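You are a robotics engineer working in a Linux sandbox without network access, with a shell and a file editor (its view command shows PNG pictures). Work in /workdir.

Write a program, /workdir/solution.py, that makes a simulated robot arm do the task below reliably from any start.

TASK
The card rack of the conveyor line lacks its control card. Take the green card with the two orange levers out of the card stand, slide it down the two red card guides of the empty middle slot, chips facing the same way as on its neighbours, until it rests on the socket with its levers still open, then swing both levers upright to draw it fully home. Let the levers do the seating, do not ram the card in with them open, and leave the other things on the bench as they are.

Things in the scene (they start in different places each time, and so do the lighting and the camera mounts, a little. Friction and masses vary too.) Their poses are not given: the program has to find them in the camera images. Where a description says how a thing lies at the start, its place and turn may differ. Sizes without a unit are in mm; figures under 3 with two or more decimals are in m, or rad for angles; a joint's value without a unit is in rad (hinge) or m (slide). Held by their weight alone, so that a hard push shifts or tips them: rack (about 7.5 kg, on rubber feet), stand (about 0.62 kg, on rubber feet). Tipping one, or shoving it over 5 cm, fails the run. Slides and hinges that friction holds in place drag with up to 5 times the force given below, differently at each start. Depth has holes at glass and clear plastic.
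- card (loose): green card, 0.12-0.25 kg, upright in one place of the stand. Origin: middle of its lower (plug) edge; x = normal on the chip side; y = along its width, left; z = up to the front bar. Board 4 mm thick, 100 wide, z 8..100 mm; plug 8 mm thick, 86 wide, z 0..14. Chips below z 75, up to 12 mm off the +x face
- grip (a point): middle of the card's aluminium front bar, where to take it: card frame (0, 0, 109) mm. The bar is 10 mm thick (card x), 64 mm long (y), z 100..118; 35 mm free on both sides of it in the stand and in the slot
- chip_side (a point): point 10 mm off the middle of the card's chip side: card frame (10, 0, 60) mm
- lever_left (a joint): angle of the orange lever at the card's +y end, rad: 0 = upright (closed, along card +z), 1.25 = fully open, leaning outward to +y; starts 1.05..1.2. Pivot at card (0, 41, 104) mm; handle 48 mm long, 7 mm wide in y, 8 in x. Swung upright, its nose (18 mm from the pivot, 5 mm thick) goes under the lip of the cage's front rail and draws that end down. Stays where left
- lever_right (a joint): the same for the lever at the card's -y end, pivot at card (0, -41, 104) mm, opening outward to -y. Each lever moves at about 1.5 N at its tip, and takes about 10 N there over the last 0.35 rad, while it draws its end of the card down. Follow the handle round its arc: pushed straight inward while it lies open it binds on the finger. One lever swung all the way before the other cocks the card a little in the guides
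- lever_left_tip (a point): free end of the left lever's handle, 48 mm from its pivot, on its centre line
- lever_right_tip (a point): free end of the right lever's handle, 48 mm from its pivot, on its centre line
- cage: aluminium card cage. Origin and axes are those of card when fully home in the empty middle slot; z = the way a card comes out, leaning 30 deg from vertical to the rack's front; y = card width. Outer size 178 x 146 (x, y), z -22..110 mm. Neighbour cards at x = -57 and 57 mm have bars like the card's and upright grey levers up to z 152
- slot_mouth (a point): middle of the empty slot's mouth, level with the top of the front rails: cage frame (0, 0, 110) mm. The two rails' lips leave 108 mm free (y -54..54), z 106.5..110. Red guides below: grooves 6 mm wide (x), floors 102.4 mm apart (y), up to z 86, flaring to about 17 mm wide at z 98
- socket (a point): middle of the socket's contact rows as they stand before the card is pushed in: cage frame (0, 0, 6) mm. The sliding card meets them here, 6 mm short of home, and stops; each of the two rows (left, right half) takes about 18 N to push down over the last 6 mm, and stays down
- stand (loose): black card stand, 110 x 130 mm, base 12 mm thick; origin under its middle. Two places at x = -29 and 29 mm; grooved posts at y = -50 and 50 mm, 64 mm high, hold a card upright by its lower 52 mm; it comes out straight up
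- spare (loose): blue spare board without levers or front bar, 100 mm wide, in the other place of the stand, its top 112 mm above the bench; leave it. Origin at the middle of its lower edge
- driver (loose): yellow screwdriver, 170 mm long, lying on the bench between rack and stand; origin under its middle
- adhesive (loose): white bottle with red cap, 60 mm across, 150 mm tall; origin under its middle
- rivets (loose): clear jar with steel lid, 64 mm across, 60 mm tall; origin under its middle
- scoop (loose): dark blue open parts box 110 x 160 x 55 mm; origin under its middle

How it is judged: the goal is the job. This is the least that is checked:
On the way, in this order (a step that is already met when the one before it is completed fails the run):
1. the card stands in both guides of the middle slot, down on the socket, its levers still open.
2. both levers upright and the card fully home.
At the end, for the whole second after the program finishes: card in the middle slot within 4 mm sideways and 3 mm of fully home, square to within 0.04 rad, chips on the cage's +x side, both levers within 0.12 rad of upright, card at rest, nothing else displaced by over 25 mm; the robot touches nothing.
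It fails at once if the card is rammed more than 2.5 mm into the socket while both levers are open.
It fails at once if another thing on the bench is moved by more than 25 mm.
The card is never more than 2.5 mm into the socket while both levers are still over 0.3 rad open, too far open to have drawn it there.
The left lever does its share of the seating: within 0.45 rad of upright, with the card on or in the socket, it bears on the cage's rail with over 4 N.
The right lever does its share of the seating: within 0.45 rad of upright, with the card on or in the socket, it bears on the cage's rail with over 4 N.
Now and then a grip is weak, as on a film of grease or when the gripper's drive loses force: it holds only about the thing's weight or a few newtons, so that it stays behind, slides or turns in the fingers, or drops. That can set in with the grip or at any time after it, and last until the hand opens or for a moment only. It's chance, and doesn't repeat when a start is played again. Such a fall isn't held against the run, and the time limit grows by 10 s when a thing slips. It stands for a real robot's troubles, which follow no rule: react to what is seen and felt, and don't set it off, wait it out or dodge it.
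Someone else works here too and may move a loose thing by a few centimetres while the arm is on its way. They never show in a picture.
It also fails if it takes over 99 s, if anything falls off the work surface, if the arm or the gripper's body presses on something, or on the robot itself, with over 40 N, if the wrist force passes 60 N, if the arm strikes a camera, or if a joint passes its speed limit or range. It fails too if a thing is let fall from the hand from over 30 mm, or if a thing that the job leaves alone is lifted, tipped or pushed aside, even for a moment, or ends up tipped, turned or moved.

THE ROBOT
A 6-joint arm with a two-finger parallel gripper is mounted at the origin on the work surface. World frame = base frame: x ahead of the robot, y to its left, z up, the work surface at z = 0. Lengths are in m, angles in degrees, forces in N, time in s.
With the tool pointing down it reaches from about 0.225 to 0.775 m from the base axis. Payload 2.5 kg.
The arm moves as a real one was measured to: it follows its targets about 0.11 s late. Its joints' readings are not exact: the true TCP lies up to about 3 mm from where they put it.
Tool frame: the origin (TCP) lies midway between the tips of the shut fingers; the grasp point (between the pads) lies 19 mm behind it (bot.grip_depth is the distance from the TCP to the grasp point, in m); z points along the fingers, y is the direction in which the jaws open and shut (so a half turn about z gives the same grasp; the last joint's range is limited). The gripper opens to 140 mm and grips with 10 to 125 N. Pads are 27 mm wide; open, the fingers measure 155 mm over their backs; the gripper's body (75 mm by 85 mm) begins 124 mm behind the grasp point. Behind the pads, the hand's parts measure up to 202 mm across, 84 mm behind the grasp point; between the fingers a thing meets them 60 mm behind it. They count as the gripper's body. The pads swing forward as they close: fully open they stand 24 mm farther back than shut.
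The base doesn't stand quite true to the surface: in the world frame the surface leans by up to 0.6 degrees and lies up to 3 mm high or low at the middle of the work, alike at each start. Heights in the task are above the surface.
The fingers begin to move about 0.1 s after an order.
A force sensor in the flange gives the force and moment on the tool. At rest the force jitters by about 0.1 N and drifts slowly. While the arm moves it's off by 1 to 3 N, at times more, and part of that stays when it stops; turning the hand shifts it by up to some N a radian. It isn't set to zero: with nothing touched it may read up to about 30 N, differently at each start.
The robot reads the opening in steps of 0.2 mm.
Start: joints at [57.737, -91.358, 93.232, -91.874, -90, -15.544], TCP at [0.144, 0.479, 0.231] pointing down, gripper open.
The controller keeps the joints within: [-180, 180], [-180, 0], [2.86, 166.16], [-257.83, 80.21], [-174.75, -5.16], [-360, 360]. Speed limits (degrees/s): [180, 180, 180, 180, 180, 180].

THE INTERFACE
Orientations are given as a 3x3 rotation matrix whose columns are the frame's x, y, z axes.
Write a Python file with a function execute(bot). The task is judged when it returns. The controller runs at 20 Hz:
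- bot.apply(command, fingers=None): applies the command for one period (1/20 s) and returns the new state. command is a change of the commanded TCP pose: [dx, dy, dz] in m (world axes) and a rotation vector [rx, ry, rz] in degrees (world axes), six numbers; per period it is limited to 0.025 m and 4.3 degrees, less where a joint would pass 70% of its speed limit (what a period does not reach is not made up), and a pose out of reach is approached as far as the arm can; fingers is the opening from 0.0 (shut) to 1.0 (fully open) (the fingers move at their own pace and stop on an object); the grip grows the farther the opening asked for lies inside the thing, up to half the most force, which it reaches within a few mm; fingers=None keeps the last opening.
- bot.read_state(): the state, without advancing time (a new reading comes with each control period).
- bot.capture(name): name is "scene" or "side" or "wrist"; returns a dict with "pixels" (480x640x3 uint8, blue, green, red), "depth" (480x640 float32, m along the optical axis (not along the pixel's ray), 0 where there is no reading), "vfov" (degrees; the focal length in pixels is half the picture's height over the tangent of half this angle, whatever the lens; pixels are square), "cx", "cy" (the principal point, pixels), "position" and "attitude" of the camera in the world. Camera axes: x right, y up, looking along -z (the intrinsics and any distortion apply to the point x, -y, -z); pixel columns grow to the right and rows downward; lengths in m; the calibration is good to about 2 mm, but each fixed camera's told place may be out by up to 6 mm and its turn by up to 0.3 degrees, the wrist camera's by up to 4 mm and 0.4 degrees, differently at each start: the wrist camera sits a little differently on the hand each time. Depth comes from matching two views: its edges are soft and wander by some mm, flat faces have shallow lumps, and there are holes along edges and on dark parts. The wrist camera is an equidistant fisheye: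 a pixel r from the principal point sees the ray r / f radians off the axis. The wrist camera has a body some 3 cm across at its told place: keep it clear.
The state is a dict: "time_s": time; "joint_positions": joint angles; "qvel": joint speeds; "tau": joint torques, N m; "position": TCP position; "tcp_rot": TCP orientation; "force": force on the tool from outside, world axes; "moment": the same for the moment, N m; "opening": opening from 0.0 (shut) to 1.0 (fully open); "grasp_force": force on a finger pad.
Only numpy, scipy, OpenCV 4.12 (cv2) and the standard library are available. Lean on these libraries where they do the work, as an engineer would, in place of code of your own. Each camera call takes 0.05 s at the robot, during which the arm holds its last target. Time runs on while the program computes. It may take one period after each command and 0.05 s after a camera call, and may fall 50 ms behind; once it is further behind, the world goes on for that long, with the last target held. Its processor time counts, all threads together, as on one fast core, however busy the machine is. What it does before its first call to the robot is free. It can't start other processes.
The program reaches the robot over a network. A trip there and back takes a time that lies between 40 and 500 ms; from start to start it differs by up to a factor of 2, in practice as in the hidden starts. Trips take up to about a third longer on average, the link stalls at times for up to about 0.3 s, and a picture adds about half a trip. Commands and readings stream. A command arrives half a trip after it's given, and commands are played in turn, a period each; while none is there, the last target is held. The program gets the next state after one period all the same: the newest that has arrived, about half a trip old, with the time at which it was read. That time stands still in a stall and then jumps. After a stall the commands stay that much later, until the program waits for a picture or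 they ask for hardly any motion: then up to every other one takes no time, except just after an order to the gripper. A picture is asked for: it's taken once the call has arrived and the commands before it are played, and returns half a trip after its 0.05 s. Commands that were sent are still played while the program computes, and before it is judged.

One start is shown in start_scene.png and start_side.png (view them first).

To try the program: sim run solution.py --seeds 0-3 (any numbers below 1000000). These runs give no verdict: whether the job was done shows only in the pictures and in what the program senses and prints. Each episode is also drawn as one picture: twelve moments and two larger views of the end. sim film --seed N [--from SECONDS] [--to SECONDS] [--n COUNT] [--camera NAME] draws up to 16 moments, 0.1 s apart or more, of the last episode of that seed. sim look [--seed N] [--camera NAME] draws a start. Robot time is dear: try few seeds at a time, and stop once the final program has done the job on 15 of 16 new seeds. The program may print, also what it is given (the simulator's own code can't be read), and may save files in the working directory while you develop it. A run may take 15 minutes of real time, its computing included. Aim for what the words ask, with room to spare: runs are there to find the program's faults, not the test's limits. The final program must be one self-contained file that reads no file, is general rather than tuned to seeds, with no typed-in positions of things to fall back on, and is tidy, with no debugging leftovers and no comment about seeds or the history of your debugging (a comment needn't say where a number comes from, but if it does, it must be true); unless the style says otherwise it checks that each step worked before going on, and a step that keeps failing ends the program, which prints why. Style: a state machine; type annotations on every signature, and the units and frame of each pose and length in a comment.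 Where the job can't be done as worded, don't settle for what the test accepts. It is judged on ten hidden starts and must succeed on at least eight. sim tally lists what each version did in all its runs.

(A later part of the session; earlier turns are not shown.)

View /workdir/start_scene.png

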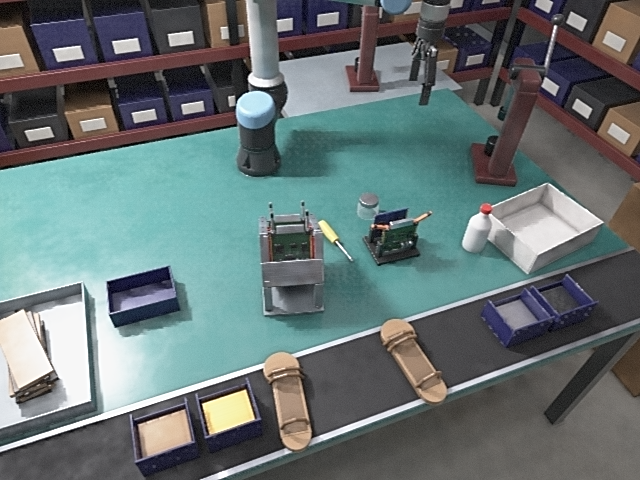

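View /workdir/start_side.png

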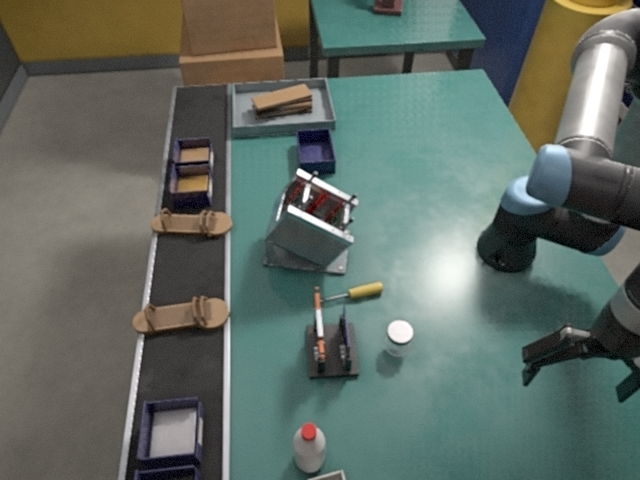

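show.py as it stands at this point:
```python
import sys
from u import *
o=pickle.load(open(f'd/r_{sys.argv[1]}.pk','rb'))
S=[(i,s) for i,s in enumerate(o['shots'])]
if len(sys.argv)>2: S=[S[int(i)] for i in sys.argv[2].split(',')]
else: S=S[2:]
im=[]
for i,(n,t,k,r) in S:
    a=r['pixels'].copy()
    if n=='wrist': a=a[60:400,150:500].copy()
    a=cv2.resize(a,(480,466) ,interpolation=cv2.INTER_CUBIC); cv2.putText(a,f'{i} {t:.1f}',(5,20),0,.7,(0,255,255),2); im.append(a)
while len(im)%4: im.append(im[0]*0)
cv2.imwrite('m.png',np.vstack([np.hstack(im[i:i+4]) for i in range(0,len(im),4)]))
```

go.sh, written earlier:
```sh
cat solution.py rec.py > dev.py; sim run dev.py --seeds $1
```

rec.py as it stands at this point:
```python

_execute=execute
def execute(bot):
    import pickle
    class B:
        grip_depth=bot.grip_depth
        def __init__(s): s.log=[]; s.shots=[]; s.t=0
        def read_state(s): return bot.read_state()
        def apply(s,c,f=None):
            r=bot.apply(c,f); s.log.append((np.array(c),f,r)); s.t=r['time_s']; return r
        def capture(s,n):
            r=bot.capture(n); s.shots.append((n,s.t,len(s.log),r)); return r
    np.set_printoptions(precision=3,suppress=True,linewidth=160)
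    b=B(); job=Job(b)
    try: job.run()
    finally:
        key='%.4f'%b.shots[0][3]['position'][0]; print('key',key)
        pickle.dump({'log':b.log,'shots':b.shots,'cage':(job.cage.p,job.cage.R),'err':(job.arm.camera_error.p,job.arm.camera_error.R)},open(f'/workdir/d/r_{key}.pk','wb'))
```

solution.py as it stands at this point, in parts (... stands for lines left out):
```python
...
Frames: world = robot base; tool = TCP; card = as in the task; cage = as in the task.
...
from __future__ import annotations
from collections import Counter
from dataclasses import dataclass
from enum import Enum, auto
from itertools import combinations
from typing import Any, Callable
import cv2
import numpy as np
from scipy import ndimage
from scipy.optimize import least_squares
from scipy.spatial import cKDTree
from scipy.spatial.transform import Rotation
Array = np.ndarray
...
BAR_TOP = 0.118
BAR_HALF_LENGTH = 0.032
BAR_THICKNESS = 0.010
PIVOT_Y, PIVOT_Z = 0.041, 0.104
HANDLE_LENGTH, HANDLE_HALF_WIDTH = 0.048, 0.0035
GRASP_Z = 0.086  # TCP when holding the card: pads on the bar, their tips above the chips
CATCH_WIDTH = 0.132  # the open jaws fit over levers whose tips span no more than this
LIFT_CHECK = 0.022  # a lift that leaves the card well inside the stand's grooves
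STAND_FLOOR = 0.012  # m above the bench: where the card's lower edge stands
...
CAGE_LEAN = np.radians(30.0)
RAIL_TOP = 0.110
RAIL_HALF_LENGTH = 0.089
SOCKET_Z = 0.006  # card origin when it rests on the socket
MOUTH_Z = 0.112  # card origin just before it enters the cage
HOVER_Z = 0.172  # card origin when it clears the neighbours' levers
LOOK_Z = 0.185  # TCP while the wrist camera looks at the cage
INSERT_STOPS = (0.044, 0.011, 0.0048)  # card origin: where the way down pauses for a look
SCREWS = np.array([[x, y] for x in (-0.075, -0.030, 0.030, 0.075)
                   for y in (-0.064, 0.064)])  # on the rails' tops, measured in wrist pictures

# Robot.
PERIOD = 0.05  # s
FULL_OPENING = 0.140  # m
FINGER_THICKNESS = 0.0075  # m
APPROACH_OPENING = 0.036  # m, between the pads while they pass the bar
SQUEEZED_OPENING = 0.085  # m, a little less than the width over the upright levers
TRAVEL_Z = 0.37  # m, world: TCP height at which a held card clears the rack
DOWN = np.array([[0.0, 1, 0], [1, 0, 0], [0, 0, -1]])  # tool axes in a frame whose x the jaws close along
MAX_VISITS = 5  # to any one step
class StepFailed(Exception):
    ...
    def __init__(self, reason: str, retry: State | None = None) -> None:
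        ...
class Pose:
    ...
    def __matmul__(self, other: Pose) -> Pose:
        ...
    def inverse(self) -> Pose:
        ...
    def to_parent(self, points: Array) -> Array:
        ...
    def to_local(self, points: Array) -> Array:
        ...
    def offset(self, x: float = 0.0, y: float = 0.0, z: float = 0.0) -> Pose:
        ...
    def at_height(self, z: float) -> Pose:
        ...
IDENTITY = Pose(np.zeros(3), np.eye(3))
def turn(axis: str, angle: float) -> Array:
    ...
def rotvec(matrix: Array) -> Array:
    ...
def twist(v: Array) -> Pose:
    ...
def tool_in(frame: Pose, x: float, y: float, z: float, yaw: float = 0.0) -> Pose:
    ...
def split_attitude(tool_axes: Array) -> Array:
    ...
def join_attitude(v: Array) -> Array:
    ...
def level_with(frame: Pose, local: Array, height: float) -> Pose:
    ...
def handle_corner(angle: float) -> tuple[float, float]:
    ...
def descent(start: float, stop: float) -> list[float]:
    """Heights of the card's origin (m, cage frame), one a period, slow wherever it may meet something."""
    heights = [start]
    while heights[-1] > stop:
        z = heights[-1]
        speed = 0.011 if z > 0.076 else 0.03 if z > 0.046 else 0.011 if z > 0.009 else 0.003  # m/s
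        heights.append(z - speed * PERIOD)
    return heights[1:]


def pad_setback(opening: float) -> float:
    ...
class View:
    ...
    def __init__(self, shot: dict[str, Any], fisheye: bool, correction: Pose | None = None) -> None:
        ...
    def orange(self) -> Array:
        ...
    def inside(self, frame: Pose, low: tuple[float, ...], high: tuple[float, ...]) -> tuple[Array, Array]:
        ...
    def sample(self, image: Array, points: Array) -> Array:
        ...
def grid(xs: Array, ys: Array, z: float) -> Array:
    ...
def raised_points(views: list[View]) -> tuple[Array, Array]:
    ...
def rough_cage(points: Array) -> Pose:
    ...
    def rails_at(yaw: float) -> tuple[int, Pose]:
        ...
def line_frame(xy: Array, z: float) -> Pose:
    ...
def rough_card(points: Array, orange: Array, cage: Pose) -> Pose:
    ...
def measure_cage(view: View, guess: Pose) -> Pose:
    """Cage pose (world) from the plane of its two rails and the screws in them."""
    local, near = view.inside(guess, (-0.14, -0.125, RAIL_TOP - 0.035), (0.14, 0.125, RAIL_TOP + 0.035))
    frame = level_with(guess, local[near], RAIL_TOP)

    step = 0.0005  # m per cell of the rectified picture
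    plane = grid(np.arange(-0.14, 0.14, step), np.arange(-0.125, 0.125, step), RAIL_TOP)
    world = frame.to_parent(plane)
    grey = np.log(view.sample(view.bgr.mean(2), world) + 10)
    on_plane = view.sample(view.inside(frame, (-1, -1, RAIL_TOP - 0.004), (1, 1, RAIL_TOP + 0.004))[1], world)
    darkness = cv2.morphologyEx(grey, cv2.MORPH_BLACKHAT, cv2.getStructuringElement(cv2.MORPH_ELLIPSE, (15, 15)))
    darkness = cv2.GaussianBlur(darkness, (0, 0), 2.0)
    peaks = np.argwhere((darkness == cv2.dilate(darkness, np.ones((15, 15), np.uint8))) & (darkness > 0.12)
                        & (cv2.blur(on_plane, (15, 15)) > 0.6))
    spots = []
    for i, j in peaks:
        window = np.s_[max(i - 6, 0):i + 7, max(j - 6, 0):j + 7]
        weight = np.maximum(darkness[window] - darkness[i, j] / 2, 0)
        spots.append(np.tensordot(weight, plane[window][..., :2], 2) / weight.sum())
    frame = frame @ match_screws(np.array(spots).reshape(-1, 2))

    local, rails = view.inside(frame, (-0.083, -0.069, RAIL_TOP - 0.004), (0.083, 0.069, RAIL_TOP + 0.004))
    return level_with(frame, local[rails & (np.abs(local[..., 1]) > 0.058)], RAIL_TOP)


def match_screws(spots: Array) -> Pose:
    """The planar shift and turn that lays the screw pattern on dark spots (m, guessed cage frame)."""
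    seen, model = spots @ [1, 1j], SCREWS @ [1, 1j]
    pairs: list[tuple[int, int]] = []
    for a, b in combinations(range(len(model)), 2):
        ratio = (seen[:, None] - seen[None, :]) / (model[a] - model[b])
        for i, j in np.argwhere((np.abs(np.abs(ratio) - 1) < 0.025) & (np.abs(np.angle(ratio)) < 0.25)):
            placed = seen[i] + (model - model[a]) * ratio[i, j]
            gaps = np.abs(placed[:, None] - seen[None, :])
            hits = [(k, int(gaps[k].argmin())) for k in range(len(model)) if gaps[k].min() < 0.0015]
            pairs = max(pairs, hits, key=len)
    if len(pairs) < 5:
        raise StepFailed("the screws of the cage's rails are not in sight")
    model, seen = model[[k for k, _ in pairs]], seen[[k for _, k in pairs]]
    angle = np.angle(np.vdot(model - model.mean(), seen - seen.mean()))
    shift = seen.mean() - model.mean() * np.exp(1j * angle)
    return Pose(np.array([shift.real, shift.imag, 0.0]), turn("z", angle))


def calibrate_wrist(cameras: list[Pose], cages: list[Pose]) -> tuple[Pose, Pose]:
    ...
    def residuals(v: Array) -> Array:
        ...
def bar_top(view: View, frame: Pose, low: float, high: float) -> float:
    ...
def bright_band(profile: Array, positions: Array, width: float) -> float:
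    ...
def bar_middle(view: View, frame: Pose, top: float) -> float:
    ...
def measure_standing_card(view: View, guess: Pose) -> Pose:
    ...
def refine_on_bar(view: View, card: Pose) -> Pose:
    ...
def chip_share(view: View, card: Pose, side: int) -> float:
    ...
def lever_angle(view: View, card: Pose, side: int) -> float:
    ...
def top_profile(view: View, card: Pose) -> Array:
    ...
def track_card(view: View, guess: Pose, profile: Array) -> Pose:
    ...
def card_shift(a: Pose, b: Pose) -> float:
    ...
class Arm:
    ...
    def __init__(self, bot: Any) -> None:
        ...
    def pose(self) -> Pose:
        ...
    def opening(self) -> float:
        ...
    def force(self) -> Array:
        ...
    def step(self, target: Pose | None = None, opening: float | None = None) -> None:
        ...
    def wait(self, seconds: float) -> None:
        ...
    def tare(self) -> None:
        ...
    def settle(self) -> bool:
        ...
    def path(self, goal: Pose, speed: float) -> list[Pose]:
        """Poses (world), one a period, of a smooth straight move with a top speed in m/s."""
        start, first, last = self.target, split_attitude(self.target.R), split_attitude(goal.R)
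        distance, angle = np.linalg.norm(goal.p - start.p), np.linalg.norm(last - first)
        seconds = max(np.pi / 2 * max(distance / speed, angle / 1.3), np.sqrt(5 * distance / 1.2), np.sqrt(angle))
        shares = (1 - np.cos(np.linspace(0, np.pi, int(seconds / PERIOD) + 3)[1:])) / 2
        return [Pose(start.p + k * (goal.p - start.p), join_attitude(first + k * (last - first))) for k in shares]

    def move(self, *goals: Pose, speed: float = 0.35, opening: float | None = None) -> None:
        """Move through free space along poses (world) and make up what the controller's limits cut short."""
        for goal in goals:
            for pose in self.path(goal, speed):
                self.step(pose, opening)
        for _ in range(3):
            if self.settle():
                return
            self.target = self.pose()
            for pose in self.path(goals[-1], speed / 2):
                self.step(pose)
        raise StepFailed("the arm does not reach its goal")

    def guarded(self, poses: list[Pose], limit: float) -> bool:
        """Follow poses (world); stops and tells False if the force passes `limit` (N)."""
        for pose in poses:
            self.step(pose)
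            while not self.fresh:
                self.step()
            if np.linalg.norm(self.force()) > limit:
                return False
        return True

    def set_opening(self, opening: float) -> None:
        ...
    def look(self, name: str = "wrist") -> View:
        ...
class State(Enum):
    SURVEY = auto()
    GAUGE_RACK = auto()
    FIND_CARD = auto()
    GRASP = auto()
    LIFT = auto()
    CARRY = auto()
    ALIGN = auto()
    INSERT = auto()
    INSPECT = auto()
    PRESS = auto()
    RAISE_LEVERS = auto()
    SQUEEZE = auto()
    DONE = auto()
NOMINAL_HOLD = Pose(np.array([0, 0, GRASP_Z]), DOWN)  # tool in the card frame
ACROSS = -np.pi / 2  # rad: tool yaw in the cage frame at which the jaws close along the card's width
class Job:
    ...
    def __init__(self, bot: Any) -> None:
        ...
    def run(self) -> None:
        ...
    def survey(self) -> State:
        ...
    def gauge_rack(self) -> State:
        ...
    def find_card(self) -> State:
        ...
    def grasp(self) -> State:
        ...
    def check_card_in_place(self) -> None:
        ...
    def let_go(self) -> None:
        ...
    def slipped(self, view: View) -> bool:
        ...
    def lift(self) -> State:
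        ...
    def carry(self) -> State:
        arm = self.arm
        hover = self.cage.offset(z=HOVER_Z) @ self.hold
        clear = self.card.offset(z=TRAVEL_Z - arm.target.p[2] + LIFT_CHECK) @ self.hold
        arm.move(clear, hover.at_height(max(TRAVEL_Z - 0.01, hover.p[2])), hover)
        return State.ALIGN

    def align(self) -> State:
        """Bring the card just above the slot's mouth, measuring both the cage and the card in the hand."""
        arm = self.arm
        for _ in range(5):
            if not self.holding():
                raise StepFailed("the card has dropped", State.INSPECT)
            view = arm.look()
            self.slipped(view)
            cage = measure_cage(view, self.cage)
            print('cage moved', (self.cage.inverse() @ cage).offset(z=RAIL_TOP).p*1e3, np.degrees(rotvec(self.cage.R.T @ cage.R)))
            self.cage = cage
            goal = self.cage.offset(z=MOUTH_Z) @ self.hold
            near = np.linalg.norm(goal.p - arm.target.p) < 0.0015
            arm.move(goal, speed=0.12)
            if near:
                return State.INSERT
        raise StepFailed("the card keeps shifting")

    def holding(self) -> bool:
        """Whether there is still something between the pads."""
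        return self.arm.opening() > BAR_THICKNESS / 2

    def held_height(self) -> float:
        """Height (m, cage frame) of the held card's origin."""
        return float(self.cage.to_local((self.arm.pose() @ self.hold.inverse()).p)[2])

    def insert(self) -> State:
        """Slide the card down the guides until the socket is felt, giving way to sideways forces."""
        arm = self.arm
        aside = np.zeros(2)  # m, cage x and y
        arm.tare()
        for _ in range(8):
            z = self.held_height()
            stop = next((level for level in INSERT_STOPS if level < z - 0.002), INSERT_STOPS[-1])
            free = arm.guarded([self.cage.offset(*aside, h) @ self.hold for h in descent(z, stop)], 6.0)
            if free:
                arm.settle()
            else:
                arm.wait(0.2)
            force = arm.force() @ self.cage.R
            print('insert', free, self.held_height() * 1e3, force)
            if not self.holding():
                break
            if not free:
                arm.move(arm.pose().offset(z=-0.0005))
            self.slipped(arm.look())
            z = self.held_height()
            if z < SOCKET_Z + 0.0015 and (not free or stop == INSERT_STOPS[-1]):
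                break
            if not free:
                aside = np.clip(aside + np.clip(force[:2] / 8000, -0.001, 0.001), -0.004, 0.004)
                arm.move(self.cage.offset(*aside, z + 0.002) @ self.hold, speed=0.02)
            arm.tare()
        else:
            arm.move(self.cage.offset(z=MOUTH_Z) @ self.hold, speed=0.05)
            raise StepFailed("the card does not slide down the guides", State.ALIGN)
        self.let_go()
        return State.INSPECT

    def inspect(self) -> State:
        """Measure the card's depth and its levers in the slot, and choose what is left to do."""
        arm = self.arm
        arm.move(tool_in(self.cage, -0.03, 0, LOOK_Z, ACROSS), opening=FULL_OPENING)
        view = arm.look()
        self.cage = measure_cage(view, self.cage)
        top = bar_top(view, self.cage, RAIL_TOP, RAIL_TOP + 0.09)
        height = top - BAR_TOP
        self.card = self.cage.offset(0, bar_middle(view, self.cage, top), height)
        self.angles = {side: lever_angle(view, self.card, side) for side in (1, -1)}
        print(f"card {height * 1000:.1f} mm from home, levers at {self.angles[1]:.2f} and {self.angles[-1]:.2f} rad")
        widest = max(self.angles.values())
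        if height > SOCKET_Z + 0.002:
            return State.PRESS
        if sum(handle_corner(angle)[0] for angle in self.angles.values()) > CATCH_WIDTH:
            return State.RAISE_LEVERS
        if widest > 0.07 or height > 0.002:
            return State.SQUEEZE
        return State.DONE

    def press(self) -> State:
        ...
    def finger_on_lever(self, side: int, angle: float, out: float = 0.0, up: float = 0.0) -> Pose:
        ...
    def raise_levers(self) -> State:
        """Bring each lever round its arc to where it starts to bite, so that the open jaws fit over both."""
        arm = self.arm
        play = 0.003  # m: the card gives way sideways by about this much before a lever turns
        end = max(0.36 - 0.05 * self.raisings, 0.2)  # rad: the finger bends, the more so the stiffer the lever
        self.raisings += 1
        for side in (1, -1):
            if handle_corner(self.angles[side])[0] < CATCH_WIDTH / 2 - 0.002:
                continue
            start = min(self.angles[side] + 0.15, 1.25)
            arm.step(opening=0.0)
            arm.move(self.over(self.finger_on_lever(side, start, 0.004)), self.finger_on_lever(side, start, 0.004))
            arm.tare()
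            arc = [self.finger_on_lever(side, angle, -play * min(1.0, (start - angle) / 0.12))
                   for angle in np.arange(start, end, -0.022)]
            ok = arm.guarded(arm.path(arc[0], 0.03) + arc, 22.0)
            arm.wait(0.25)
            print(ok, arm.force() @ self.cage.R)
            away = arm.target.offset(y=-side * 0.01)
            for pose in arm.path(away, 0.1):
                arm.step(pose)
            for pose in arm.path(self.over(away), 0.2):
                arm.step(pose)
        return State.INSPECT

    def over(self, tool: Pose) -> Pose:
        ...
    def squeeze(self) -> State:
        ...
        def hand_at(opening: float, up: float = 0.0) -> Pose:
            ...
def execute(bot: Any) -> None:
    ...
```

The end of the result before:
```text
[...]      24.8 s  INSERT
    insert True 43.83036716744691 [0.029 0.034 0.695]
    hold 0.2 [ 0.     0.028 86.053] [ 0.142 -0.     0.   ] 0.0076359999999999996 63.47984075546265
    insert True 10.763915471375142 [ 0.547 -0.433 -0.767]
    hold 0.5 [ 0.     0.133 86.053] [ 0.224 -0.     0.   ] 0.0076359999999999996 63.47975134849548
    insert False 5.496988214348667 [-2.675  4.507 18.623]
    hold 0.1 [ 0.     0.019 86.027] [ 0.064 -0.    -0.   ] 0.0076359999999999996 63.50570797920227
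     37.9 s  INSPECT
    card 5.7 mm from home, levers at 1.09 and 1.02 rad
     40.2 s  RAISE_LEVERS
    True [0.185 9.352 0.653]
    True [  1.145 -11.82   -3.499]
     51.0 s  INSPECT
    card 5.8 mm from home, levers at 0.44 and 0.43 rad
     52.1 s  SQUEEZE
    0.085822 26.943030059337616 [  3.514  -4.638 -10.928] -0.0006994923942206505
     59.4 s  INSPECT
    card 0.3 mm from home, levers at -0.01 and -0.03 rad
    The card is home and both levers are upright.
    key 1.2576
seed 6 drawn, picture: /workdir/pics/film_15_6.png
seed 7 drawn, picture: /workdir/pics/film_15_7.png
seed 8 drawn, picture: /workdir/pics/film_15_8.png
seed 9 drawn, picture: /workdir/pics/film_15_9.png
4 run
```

```bash
cd /workdir; wc -l solution.py; python3 show.py 1.2884 9,10,11,12; sim film --seed 8 --from 27.5 --to 35 --n 12 --camera wrist
```

View /workdir/m.png

```text
915 solution.py
picture: /workdir/pics/part_0_8.png
```

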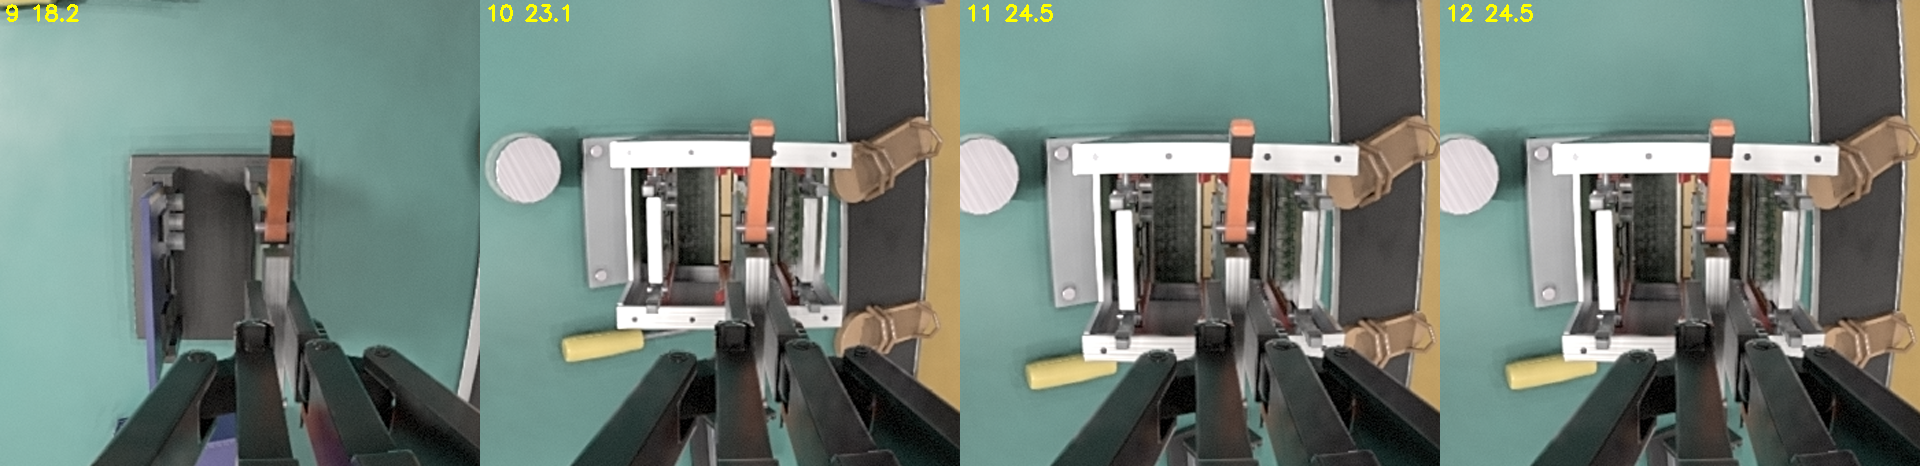

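View /workdir/pics/part_0_8.png

```bash
cd /workdir; sim film --seed 8 --from 30.6 --to 32.6 --n 6 --camera side; ls -la d; ulimit -f
```

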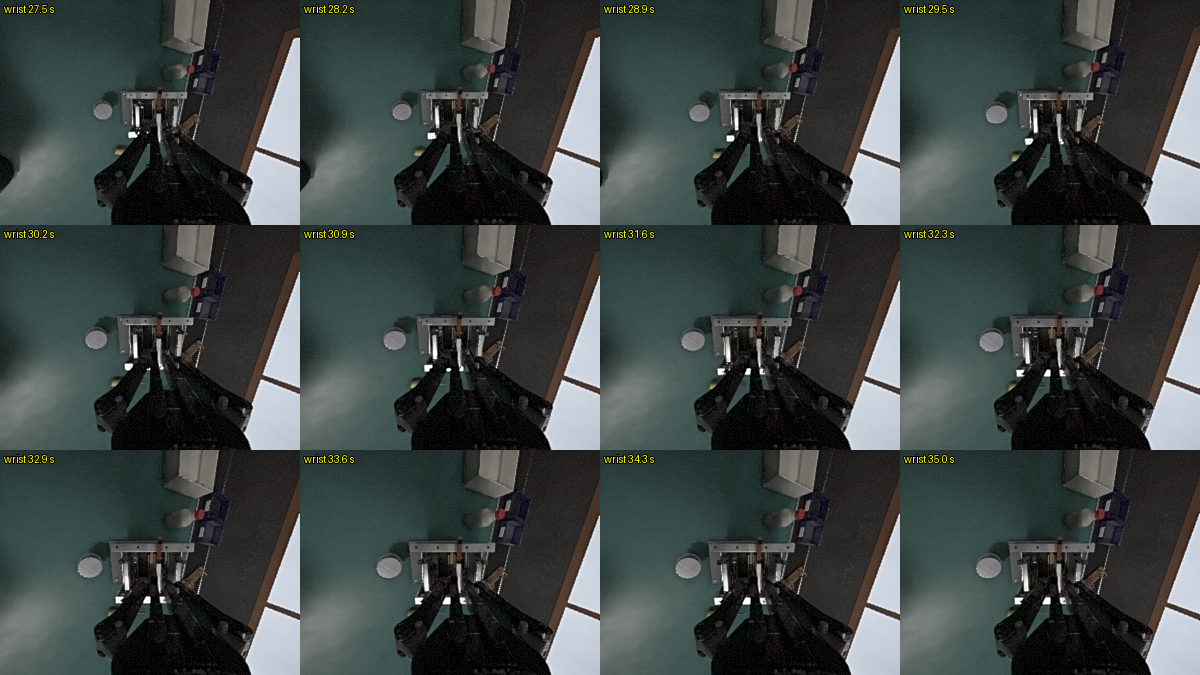

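```text
picture: /workdir/pics/part_1_8.png
total 432464
drwxr-xr-x 2 agent agent     4096 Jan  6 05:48 .
drwxr-xr-x 4 agent agent     4096 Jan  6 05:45 ..
-rw-r--r-- 1 agent agent 39429971 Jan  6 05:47 r_1.2576.pk
-rw-r--r-- 1 agent agent 41669053 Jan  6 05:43 r_1.2589.pk
-rw-r--r-- 1 agent agent 39422258 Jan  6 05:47 r_1.2617.pk
-rw-r--r-- 1 agent agent 39462013 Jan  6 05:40 r_1.2705.pk
-rw-r--r-- 1 agent agent 39427715 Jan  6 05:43 r_1.2759.pk
-rw-r--r-- 1 agent agent 67108864 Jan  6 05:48 r_1.2858.pk
-rw-r--r-- 1 agent agent 34699202 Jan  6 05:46 r_1.2884.pk
-rw-r--r-- 1 agent agent 43785844 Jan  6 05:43 r_1.2986.pk
-rw-r--r-- 1 agent agent 41663845 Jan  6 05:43 r_1.2995.pk
-rw-r--r-- 1 agent agent  6452985 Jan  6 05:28 start_1.2589.pk
-rw-r--r-- 1 agent agent  6452985 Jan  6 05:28 start_1.2705.pk
-rw-r--r-- 1 agent agent  6452985 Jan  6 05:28 start_1.2759.pk
-rw-r--r-- 1 agent agent  6452985 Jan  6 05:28 start_1.2864.pk
-rw-r--r-- 1 agent agent 30328022 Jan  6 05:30 v_1.2705.pk
unlimited
```

```bash
cd /workdir; cat > p5.py <<'E'
s=open('solution.py').read()
def rep(a,b):
    global s
    assert s.count(a)==1,a
    s=s.replace(a,b)
def between(a,b,new):
    global s
    i=s.index(a); j=s.index(b,i); s=s[:i]+new+s[j:]
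rep("(darkness > 0.12)","(darkness > 0.08)")
rep("""            gaps = np.abs(placed[:, None] - seen[None, :])
""","""            if abs(placed.mean()) > 0.055:
                continue
            gaps = np.abs(placed[:, None] - seen[None, :])
""")
rep("if len(pairs) < 5:","if len(pairs) < 3:")
rep("0.011 if z > 0.009 else 0.003","0.011 if z > 0.008 else 0.002")
rep("INSERT_STOPS = (0.044, 0.011, 0.0048)","INSERT_STOPS = (0.044, 0.010, 0.0048)")
between("    def move(self","    def guarded(",'''    def glide(self, goal: Pose, speed: float, opening: float | None = None) -> None:
        """Send a move to a pose (world) without waiting for the arm to get there."""
        for pose in self.path(goal, speed):
            self.step(pose, opening)

    def move(self, *goals: Pose, speed: float = 0.35, opening: float | None = None) -> None:
        """Move through free space along poses (world) and make up what the controller's limits cut short."""
        for goal in goals:
            self.glide(goal, speed, opening)
        for _ in range(3):
            if self.settle():
                return
            self.target = self.pose()
            self.glide(goals[-1], speed / 2)
        raise StepFailed("the arm does not reach its goal")

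''')
between("    def align(self)","    def holding(",'''    def align(self) -> State:
        """Measure the cage and the card in the hand from above the rack, then bring the card to the slot's mouth."""
        arm = self.arm
        for _ in range(3):
            if not self.holding():
                raise StepFailed("the card has dropped", State.INSPECT)
            view = arm.look()
            self.slipped(view)
            cage = measure_cage(view, self.cage)
            print('cage moved', (self.cage.inverse() @ cage).offset(z=RAIL_TOP).p*1e3, np.degrees(rotvec(self.cage.R.T @ cage.R)))
            self.cage = cage
            hover = self.cage.offset(z=HOVER_Z) @ self.hold
            if np.linalg.norm(hover.p - arm.target.p) < 0.003:
                arm.move(self.cage.offset(z=MOUTH_Z) @ self.hold, speed=0.12)
                return State.INSERT
            arm.move(hover, speed=0.12)
        raise StepFailed("the card or the rack keeps shifting")

''')
between("    def insert(self)","    def inspect(",'''    def rack_moved(self, view: View) -> bool:
        """Whether the cage is seen away from where it was measured."""
        try:
            change = self.cage.inverse() @ measure_cage(view, self.cage)
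        except StepFailed as f:
            print('unseen', f)
            return False  # the hand hides it: the force will tell
        marks = np.array([[x, SCREWS[:, 1].max(), RAIL_TOP] for x in (-0.05, 0.05)])  # on the camera's side
        print('rack', (change.to_parent(marks) - marks).ravel() * 1e3)
        return bool(np.linalg.norm(change.to_parent(marks) - marks, axis=1).max() > 0.003)

    def withdraw(self) -> None:
        """Draw the held card straight back out of the cage."""
        self.arm.move(self.arm.target.offset(z=self.held_height() - HOVER_Z), speed=0.1)

    def insert(self) -> State:
        """Slide the card down the guides until the socket is felt, looking at card and rack at each pause."""
        arm = self.arm
        aside = np.zeros(2)  # m, cage x and y: how far the hand has given way
        blocks, arrived = 0, False
        arm.tare()
        while self.holding():
            view = arm.look()
            if self.rack_moved(view):
                self.withdraw()
                raise StepFailed("the rack has been moved", State.ALIGN)
            if self.slipped(view):
                aside, blocks = np.zeros(2), blocks + 1
            z = self.held_height()
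            if arrived and z < SOCKET_Z + 0.002:
                break
            if blocks > 4:
                self.withdraw()
                raise StepFailed("the card does not slide down the guides", State.ALIGN)

            stop = next((level for level in INSERT_STOPS if level < z - 0.002), INSERT_STOPS[-1])
            poses = [self.cage.offset(*aside, h) @ self.hold for h in descent(z, stop)]
            if np.linalg.norm(poses[0].p - arm.target.p) > 0.002:
                poses = arm.path(poses[0], 0.012) + poses
            free = arm.guarded(poses, 6.0)
            arm.wait(0.3)
            force = arm.force() @ self.cage.R  # N, cage frame
            print('insert', free, self.held_height() * 1e3, force)
            arrived = not free or stop == INSERT_STOPS[-1]
            if np.linalg.norm(force) < 3.0:
                arm.force_zero = np.array(arm.state["force"])
            if not free:
                blocks += 1
                height = self.held_height()
                if height > SOCKET_Z + 0.002:
                    aside += np.clip(force[:2] / 8000, -0.001, 0.001)
                arm.glide(self.cage.offset(*aside, height + 0.0006) @ self.hold, 0.02)
                arm.wait(0.2)
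        self.let_go()
        return State.INSPECT

''')
rep("""    heights = [start]
    while heights[-1] > stop:""","""    heights = [start]
    while len(heights) < 2 or heights[-1] > stop:""")
between("            arm.step(opening=0.0)\n","            arc = [",'''            beside = self.finger_on_lever(side, start, 0.004)
            arm.move(self.over(beside), beside.offset(z=-0.018), opening=0.0)
            arm.tare()
''')
between("            ok = arm.guarded(arm.path(arc[0]","    def over(",'''            placed = arm.guarded(arm.path(beside, 0.04), 6.0)
            if placed:
                ok = arm.guarded(arm.path(arc[0], 0.03) + arc, 22.0)
                arm.wait(0.25)
                print(ok, arm.force() @ self.cage.R)
                arm.glide(arm.target.offset(y=-side * 0.012), 0.1)
            arm.glide(self.over(arm.target), 0.2)
            if not placed:
                raise StepFailed("the fingers met something beside a lever", State.INSPECT)
        return State.INSPECT

''')
open('solution.py','w').write(s)
r=open('rec.py').read().replace("'shots':b.shots,","'shots':b.shots[:27],");open('rec.py','w').write(r)
E
python3 p5.py; rm d/r_1.2858.pk; cat > t5.py <<'E'
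from solution import *
import pickle,glob,solution
np.set_printoptions(precision=1,suppress=True,linewidth=200)
for f in sorted(glob.glob('d/r_*')):
  o=pickle.load(open(f,'rb')); e=Pose(*o['err']); C=Pose(*o['cage']); out=[]
  for n,t,k,r in o['shots'][9:]:
    if n!='wrist': continue
    s=o['log'][k-1][2]; q=C.to_local(s['position'])
    if abs(q[:2]).max()>.01 or s['opening']>.1: continue
    v=View(r,True,e)
    for g in (C,Pose(C.p+[.025,-.025,0],turn('z',.05)@C.R)):
      try:
        ch=C.inverse()@measure_cage(v,g); m=np.array([[-.05,.064,.11],[.05,.064,.11]]); out.append('%.1f'%(1e3*np.linalg.norm(ch.to_parent(m)-m,axis=1).max()))
      except StepFailed: out.append('X')
    out.append('@%d |'%(q[2]*1e3-86))
  print(f,*out)
E
python3 t5.py
```

```text
d/r_1.2576.pk 0.5 0.5 @171 | 0.5 0.5 @112 | 0.6 0.6 @43 | 0.8 0.8 @10 | 0.8 0.8 @5 |
d/r_1.2589.pk 0.4 0.4 @164 | 0.3 0.3 @112 | 0.3 0.3 @43 | 0.3 0.3 @10 | 0.4 0.4 @5 |
d/r_1.2617.pk 0.5 0.5 @171 | 0.3 0.3 @111 | 0.5 0.6 @43 | 0.6 0.6 @10 | 0.6 0.6 @5 |
d/r_1.2705.pk 0.4 0.4 @165 | 0.5 0.5 @112 |
d/r_1.2759.pk 0.3 0.3 @165 | 0.5 0.5 @112 | 0.9 0.9 @44 | 1.1 1.1 @10 | 1.1 1.1 @5 |
d/r_1.2884.pk 0.0 0.0 @171 | 0.4 0.4 @112 | 0.4 0.4 @112 | 0.3 0.3 @112 | 0.3 0.3 @112 | 0.3 0.3 @112 |
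d/r_1.2986.pk 0.5 0.5 @164 | 0.2 0.2 @111 | 0.4 0.4 @43 | 0.6 0.6 @10 | 0.6 0.6 @6 |
d/r_1.2995.pk 0.4 0.4 @164 | 0.6 0.6 @112 | 0.8 0.8 @43 | 1.0 1.0 @11 | 0.9 0.9 @9 | 1.0 1.0 @6 |
```

```bash
cd /workdir; sh go.sh 6,8,10,11 2>&1 | grep -v '^    \(cal\|card \[\|shares\|cage moved\)'
```

```text
seed 6: ran (63.66 s, 0.37 s of it while the program computed)
  peaks (forces smoothed over 0.04 s; joint_speed as a share of its limit): {'wrist_N': 17.15, 'joint_speed': 0.42}
  printed:
      0.0 s  SURVEY
      0.0 s  GAUGE_RACK
      6.7 s  FIND_CARD
     10.9 s  GRASP
    0.0076359999999999996 63.98509383201599 [0.49  0.182 1.832]
     17.0 s  LIFT
    hold 0.8 [-0.     0.26  85.906] [0.34 0.   0.  ] 0.0076359999999999996 63.47619652748108
     18.1 s  CARRY
     23.0 s  ALIGN
    hold 0.7 [ 0.     0.126 85.64 ] [ 0.35 -0.   -0.  ] 0.0076359999999999996 63.510528802871704
     24.4 s  INSERT
    rack [ 0.204  0.215  0.007  0.204  0.233 -0.012]
    hold 0.7 [ 0.     0.193 85.852] [ 0.297  0.    -0.   ] 0.0076359999999999996 63.5155713558197
    insert True 43.55682994754913 [0.064 1.526 0.117]
    rack [0.309 0.44  0.032 0.309 0.44  0.045]
    hold 0.1 [ 0.    0.05 86.05] [0.024 0.    0.   ] 0.0076359999999999996 63.53619933128357
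    insert True 9.49926074315154 [-0.357  0.038  0.539]
    rack [ 0.515  0.675 -0.008  0.515  0.686 -0.056]
    hold 0.1 [ 0.    -0.113 85.977] [0.037 0.    0.   ] 0.0076359999999999996 63.5412061214447
    insert False 5.646977688574219 [-2.901 -0.347 12.652]
    rack [ 0.483  0.621 -0.048  0.483  0.688 -0.037]
    hold 0.9 [ 0.     0.329 85.858] [0.378 0.    0.   ] 0.0076359999999999996 63.51005673408508
     38.6 s  INSPECT
    card 5.8 mm from home, levers at 1.01 and 1.11 rad
     40.9 s  RAISE_LEVERS
    True [ 0.666 10.507 -3.92 ]
    True [ 0.536 -7.95   2.29 ]
     53.1 s  INSPECT
    card 5.7 mm from home, levers at 0.41 and 0.41 rad
     54.1 s  SQUEEZE
    0.085822 26.159474551677704 [ 2.535  0.994 -7.993] -0.0006603193778535376
     61.2 s  INSPECT
    card 0.5 mm from home, levers at -0.01 and -0.01 rad
    The card is home and both levers are upright.
    key 1.2884
seed 8: ran (77.32 s, 0.28 s of it while the program computed)
  peaks (forces smoothed over 0.04 s; joint_speed as a share of its limit): {'wrist_N': 15.38, 'joint_speed': 0.41}; upsets: ['rack was moved 16 mm at 30.9 s']
  printed:
      0.0 s  SURVEY
      0.0 s  GAUGE_RACK
      6.4 s  FIND_CARD
     11.2 s  GRASP
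    0.007802000000000001 63.117806911468506 [0.263 0.176 2.364]
     17.1 s  LIFT
    hold 0.5 [-0.    -0.454 86.014] [0.083 0.    0.   ] 0.007802000000000001 62.673654556274414
     18.2 s  CARRY
     22.7 s  ALIGN
    hold 0.4 [ 0.    -0.341 86.018] [ 0.136 -0.    -0.   ] 0.007802000000000001 62.6970648765564
     24.1 s  INSERT
    rack [-0.098  0.184 -0.067 -0.098  0.209 -0.085]
    hold 0.4 [-0.    -0.063 85.904] [ 0.277  0.    -0.   ] 0.007802000000000001 62.70229697227478
    insert True 43.76154709239949 [-0.451  0.521 -0.066]
    rack [-0.063  0.379 -0.142 -0.063  0.339 -0.187]
    hold 0.2 [ 0.    -0.086 86.001] [ 0.169  0.    -0.   ] 0.007802000000000001 62.69954323768616
    insert True 10.20604298820261 [-2.501 -0.525 16.494]
    rack [-13.979   0.131   7.607 -13.979   0.198   7.531]
    INSERT failed: the rack has been moved
     36.3 s  ALIGN
    hold 0.6 [ 0.     0.142 85.89 ] [ 0.303  0.    -0.   ] 0.007802000000000001 62.705336809158325
    hold 0.3 [-0.     0.046 85.975] [ 0.189  0.    -0.   ] 0.007802000000000001 62.70529389381409
     38.5 s  INSERT
    rack [-0.107  0.252 -0.133 -0.107  0.213 -0.106]
    hold 0.4 [-0.     0.124 85.967] [ 0.206  0.    -0.   ] 0.007802000000000001 62.7055299282074
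    insert True 43.76836752679484 [0.08  0.577 0.269]
    rack [-0.056  0.396 -0.229 -0.056  0.335 -0.156]
    hold 0.7 [ 0.     0.148 85.892] [ 0.347 -0.    -0.   ] 0.007802000000000001 62.70509362220764
    insert True 9.622123813586729 [-0.121 -0.122 -0.316]
    rack [-0.145  0.387 -0.295 -0.145  0.428 -0.275]
    hold 0.5 [-0.     0.061 85.995] [ 0.285 -0.    -0.   ] 0.007802000000000001 62.70551562309265
    insert False 5.314447679015839 [-2.346 -0.743 13.315]
    rack [-0.158  0.411 -0.316 -0.158  0.451 -0.254]
    hold 0.6 [ 0.     0.156 85.796] [ 0.275  0.    -0.   ] 0.007802000000000001 62.71604061126709
     52.0 s  INSPECT
    card 5.6 mm from home, levers at 1.07 and 1.07 rad
     54.4 s  RAISE_LEVERS
    True [ 1.178 10.482 -7.233]
    True [ 0.619 -9.798  2.277]
     66.8 s  INSPECT
    card 5.7 mm from home, levers at 0.41 and 0.41 rad
     67.9 s  SQUEEZE
    0.085822 27.46058464050293 [ 2.16  -0.082 -6.402] -0.0006207147443641851
     74.8 s  INSPECT
    card 0.3 mm from home, levers at -0.02 and -0.03 rad
    The card is home and both levers are upright.
    key 1.2858
seed 10: ran (63.98 s, 0.41 s of it while the program computed)
  peaks (forces smoothed over 0.04 s; joint_speed as a share of its limit): {'wrist_N': 17.44, 'joint_speed': 0.41}
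  printed:
      0.0 s  SURVEY
      0.0 s  GAUGE_RACK
      6.8 s  FIND_CARD
     11.5 s  GRASP
    0.007968 62.34930753707886 [ 0.621 -0.202  1.851]
     17.3 s  LIFT
    hold 0.3 [-0.     0.039 85.954] [ 0.184 -0.    -0.   ] 0.007968 61.89214468002319
     18.3 s  CARRY
     23.3 s  ALIGN
    hold 0.2 [ 0.    -0.04  85.852] [ 0.133 -0.     0.   ] 0.007968 61.90795183181763
     24.8 s  INSERT
    rack [ 0.052 -0.035 -0.235  0.052 -0.048 -0.298]
    hold 0.7 [ 0.    0.25 86.  ] [ 0.318 -0.    -0.   ] 0.007968 61.912890672683716
    insert True 43.52618250600703 [ 0.333 -0.58  -0.695]
    rack [ 0.074  0.07  -0.446  0.074  0.064 -0.606]
    hold 0.2 [-0.    -0.095 86.038] [ 0.223  0.    -0.   ] 0.007968 61.9099760055542
    insert True 9.989182452377255 [-0.142 -0.476  0.23 ]
    rack [ 0.101 -0.009 -0.589  0.101  0.122 -0.729]
    hold 0.4 [ 0.     0.085 85.978] [ 0.242 -0.     0.   ] 0.007968 61.896833181381226
    insert False 5.36462435080407 [-1.909 -0.96  12.923]
    rack [ 0.07   0.138 -0.564  0.069  0.207 -0.732]
    hold 0.3 [-0.     0.024 85.946] [ 0.209 -0.    -0.   ] 0.007968 61.92011833190918
     39.2 s  INSPECT
    card 5.8 mm from home, levers at 0.96 and 0.99 rad
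     41.5 s  RAISE_LEVERS
    True [ 1.063  7.053 -2.511]
    True [ 1.878 -5.57  -6.559]
     53.4 s  INSPECT
    card 5.7 mm from home, levers at 0.36 and 0.38 rad
     54.4 s  SQUEEZE
    0.085822 28.01715910434723 [ 3.6    0.026 -8.815] -0.0007225713085766372
     61.5 s  INSPECT
    card 0.4 mm from home, levers at 0.01 and 0.00 rad
    The card is home and both levers are upright.
    key 1.2973
seed 11: ran (63.05 s, 0.17 s of it while the program computed)
  peaks (forces smoothed over 0.04 s; joint_speed as a share of its limit): {'wrist_N': 14.81, 'joint_speed': 0.41}
  printed:
      0.0 s  SURVEY
      0.0 s  GAUGE_RACK
      6.8 s  FIND_CARD
     11.2 s  GRASP
    0.007968 62.53434419631958 [-0.311  0.171  2.373]
     16.9 s  LIFT
    hold 0.3 [ 0.    -0.037 86.016] [ 0.208 -0.    -0.   ] 0.007968 62.03392267227173
     17.8 s  CARRY
     22.9 s  ALIGN
    hold 0.1 [ 0.    -0.1   85.975] [ 0.062 -0.    -0.   ] 0.007968 62.04299211502075
     24.2 s  INSERT
    rack [-0.163  0.052 -0.146 -0.163  0.043 -0.297]
    hold 0.4 [ 0.    -0.296 86.042] [ 0.198 -0.     0.   ] 0.007968 62.052648067474365
    insert True 43.48755741414204 [-0.612 -1.062  0.368]
    rack [-0.426  0.252 -0.352 -0.426  0.164 -0.403]
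    hold 0.2 [ 0.    -0.081 86.071] [0.197 0.    0.   ] 0.007968 62.05172896385193
    insert True 9.946628332135814 [ 0.492  1.127 -0.037]
    rack [-0.566  0.133 -0.47  -0.566  0.215 -0.498]
    hold 0.2 [-0.    -0.132 86.077] [ 0.107  0.    -0.   ] 0.007968 62.05233335494995
    insert False 5.351358816576528 [-1.9   -2.015 10.797]
    rack [-0.598  0.227 -0.494 -0.598  0.288 -0.525]
    hold 0.5 [ 0.     0.074 85.977] [ 0.255 -0.    -0.   ] 0.007968 62.058634757995605
     38.1 s  INSPECT
    card 5.7 mm from home, levers at 1.05 and 1.10 rad
     40.5 s  RAISE_LEVERS
    True [ 0.884  7.44  -6.699]
    True [-0.123 -9.949 -0.76 ]
     52.8 s  INSPECT
    card 5.8 mm from home, levers at 0.38 and 0.40 rad
     53.9 s  SQUEEZE
    0.085822 27.803793847560883 [ 2.933 -3.31  -7.09 ] -0.00045694670536209833
     60.7 s  INSPECT
    card 0.4 mm from home, levers at 0.01 and -0.01 rad
    The card is home and both levers are upright.
    key 1.2682
seed 6 drawn, picture: /workdir/pics/film_19_6.png
seed 8 drawn, picture: /workdir/pics/film_19_8.png
seed 10 drawn, picture: /workdir/pics/film_19_10.png
seed 11 drawn, picture: /workdir/pics/film_19_11.png
4 run
```

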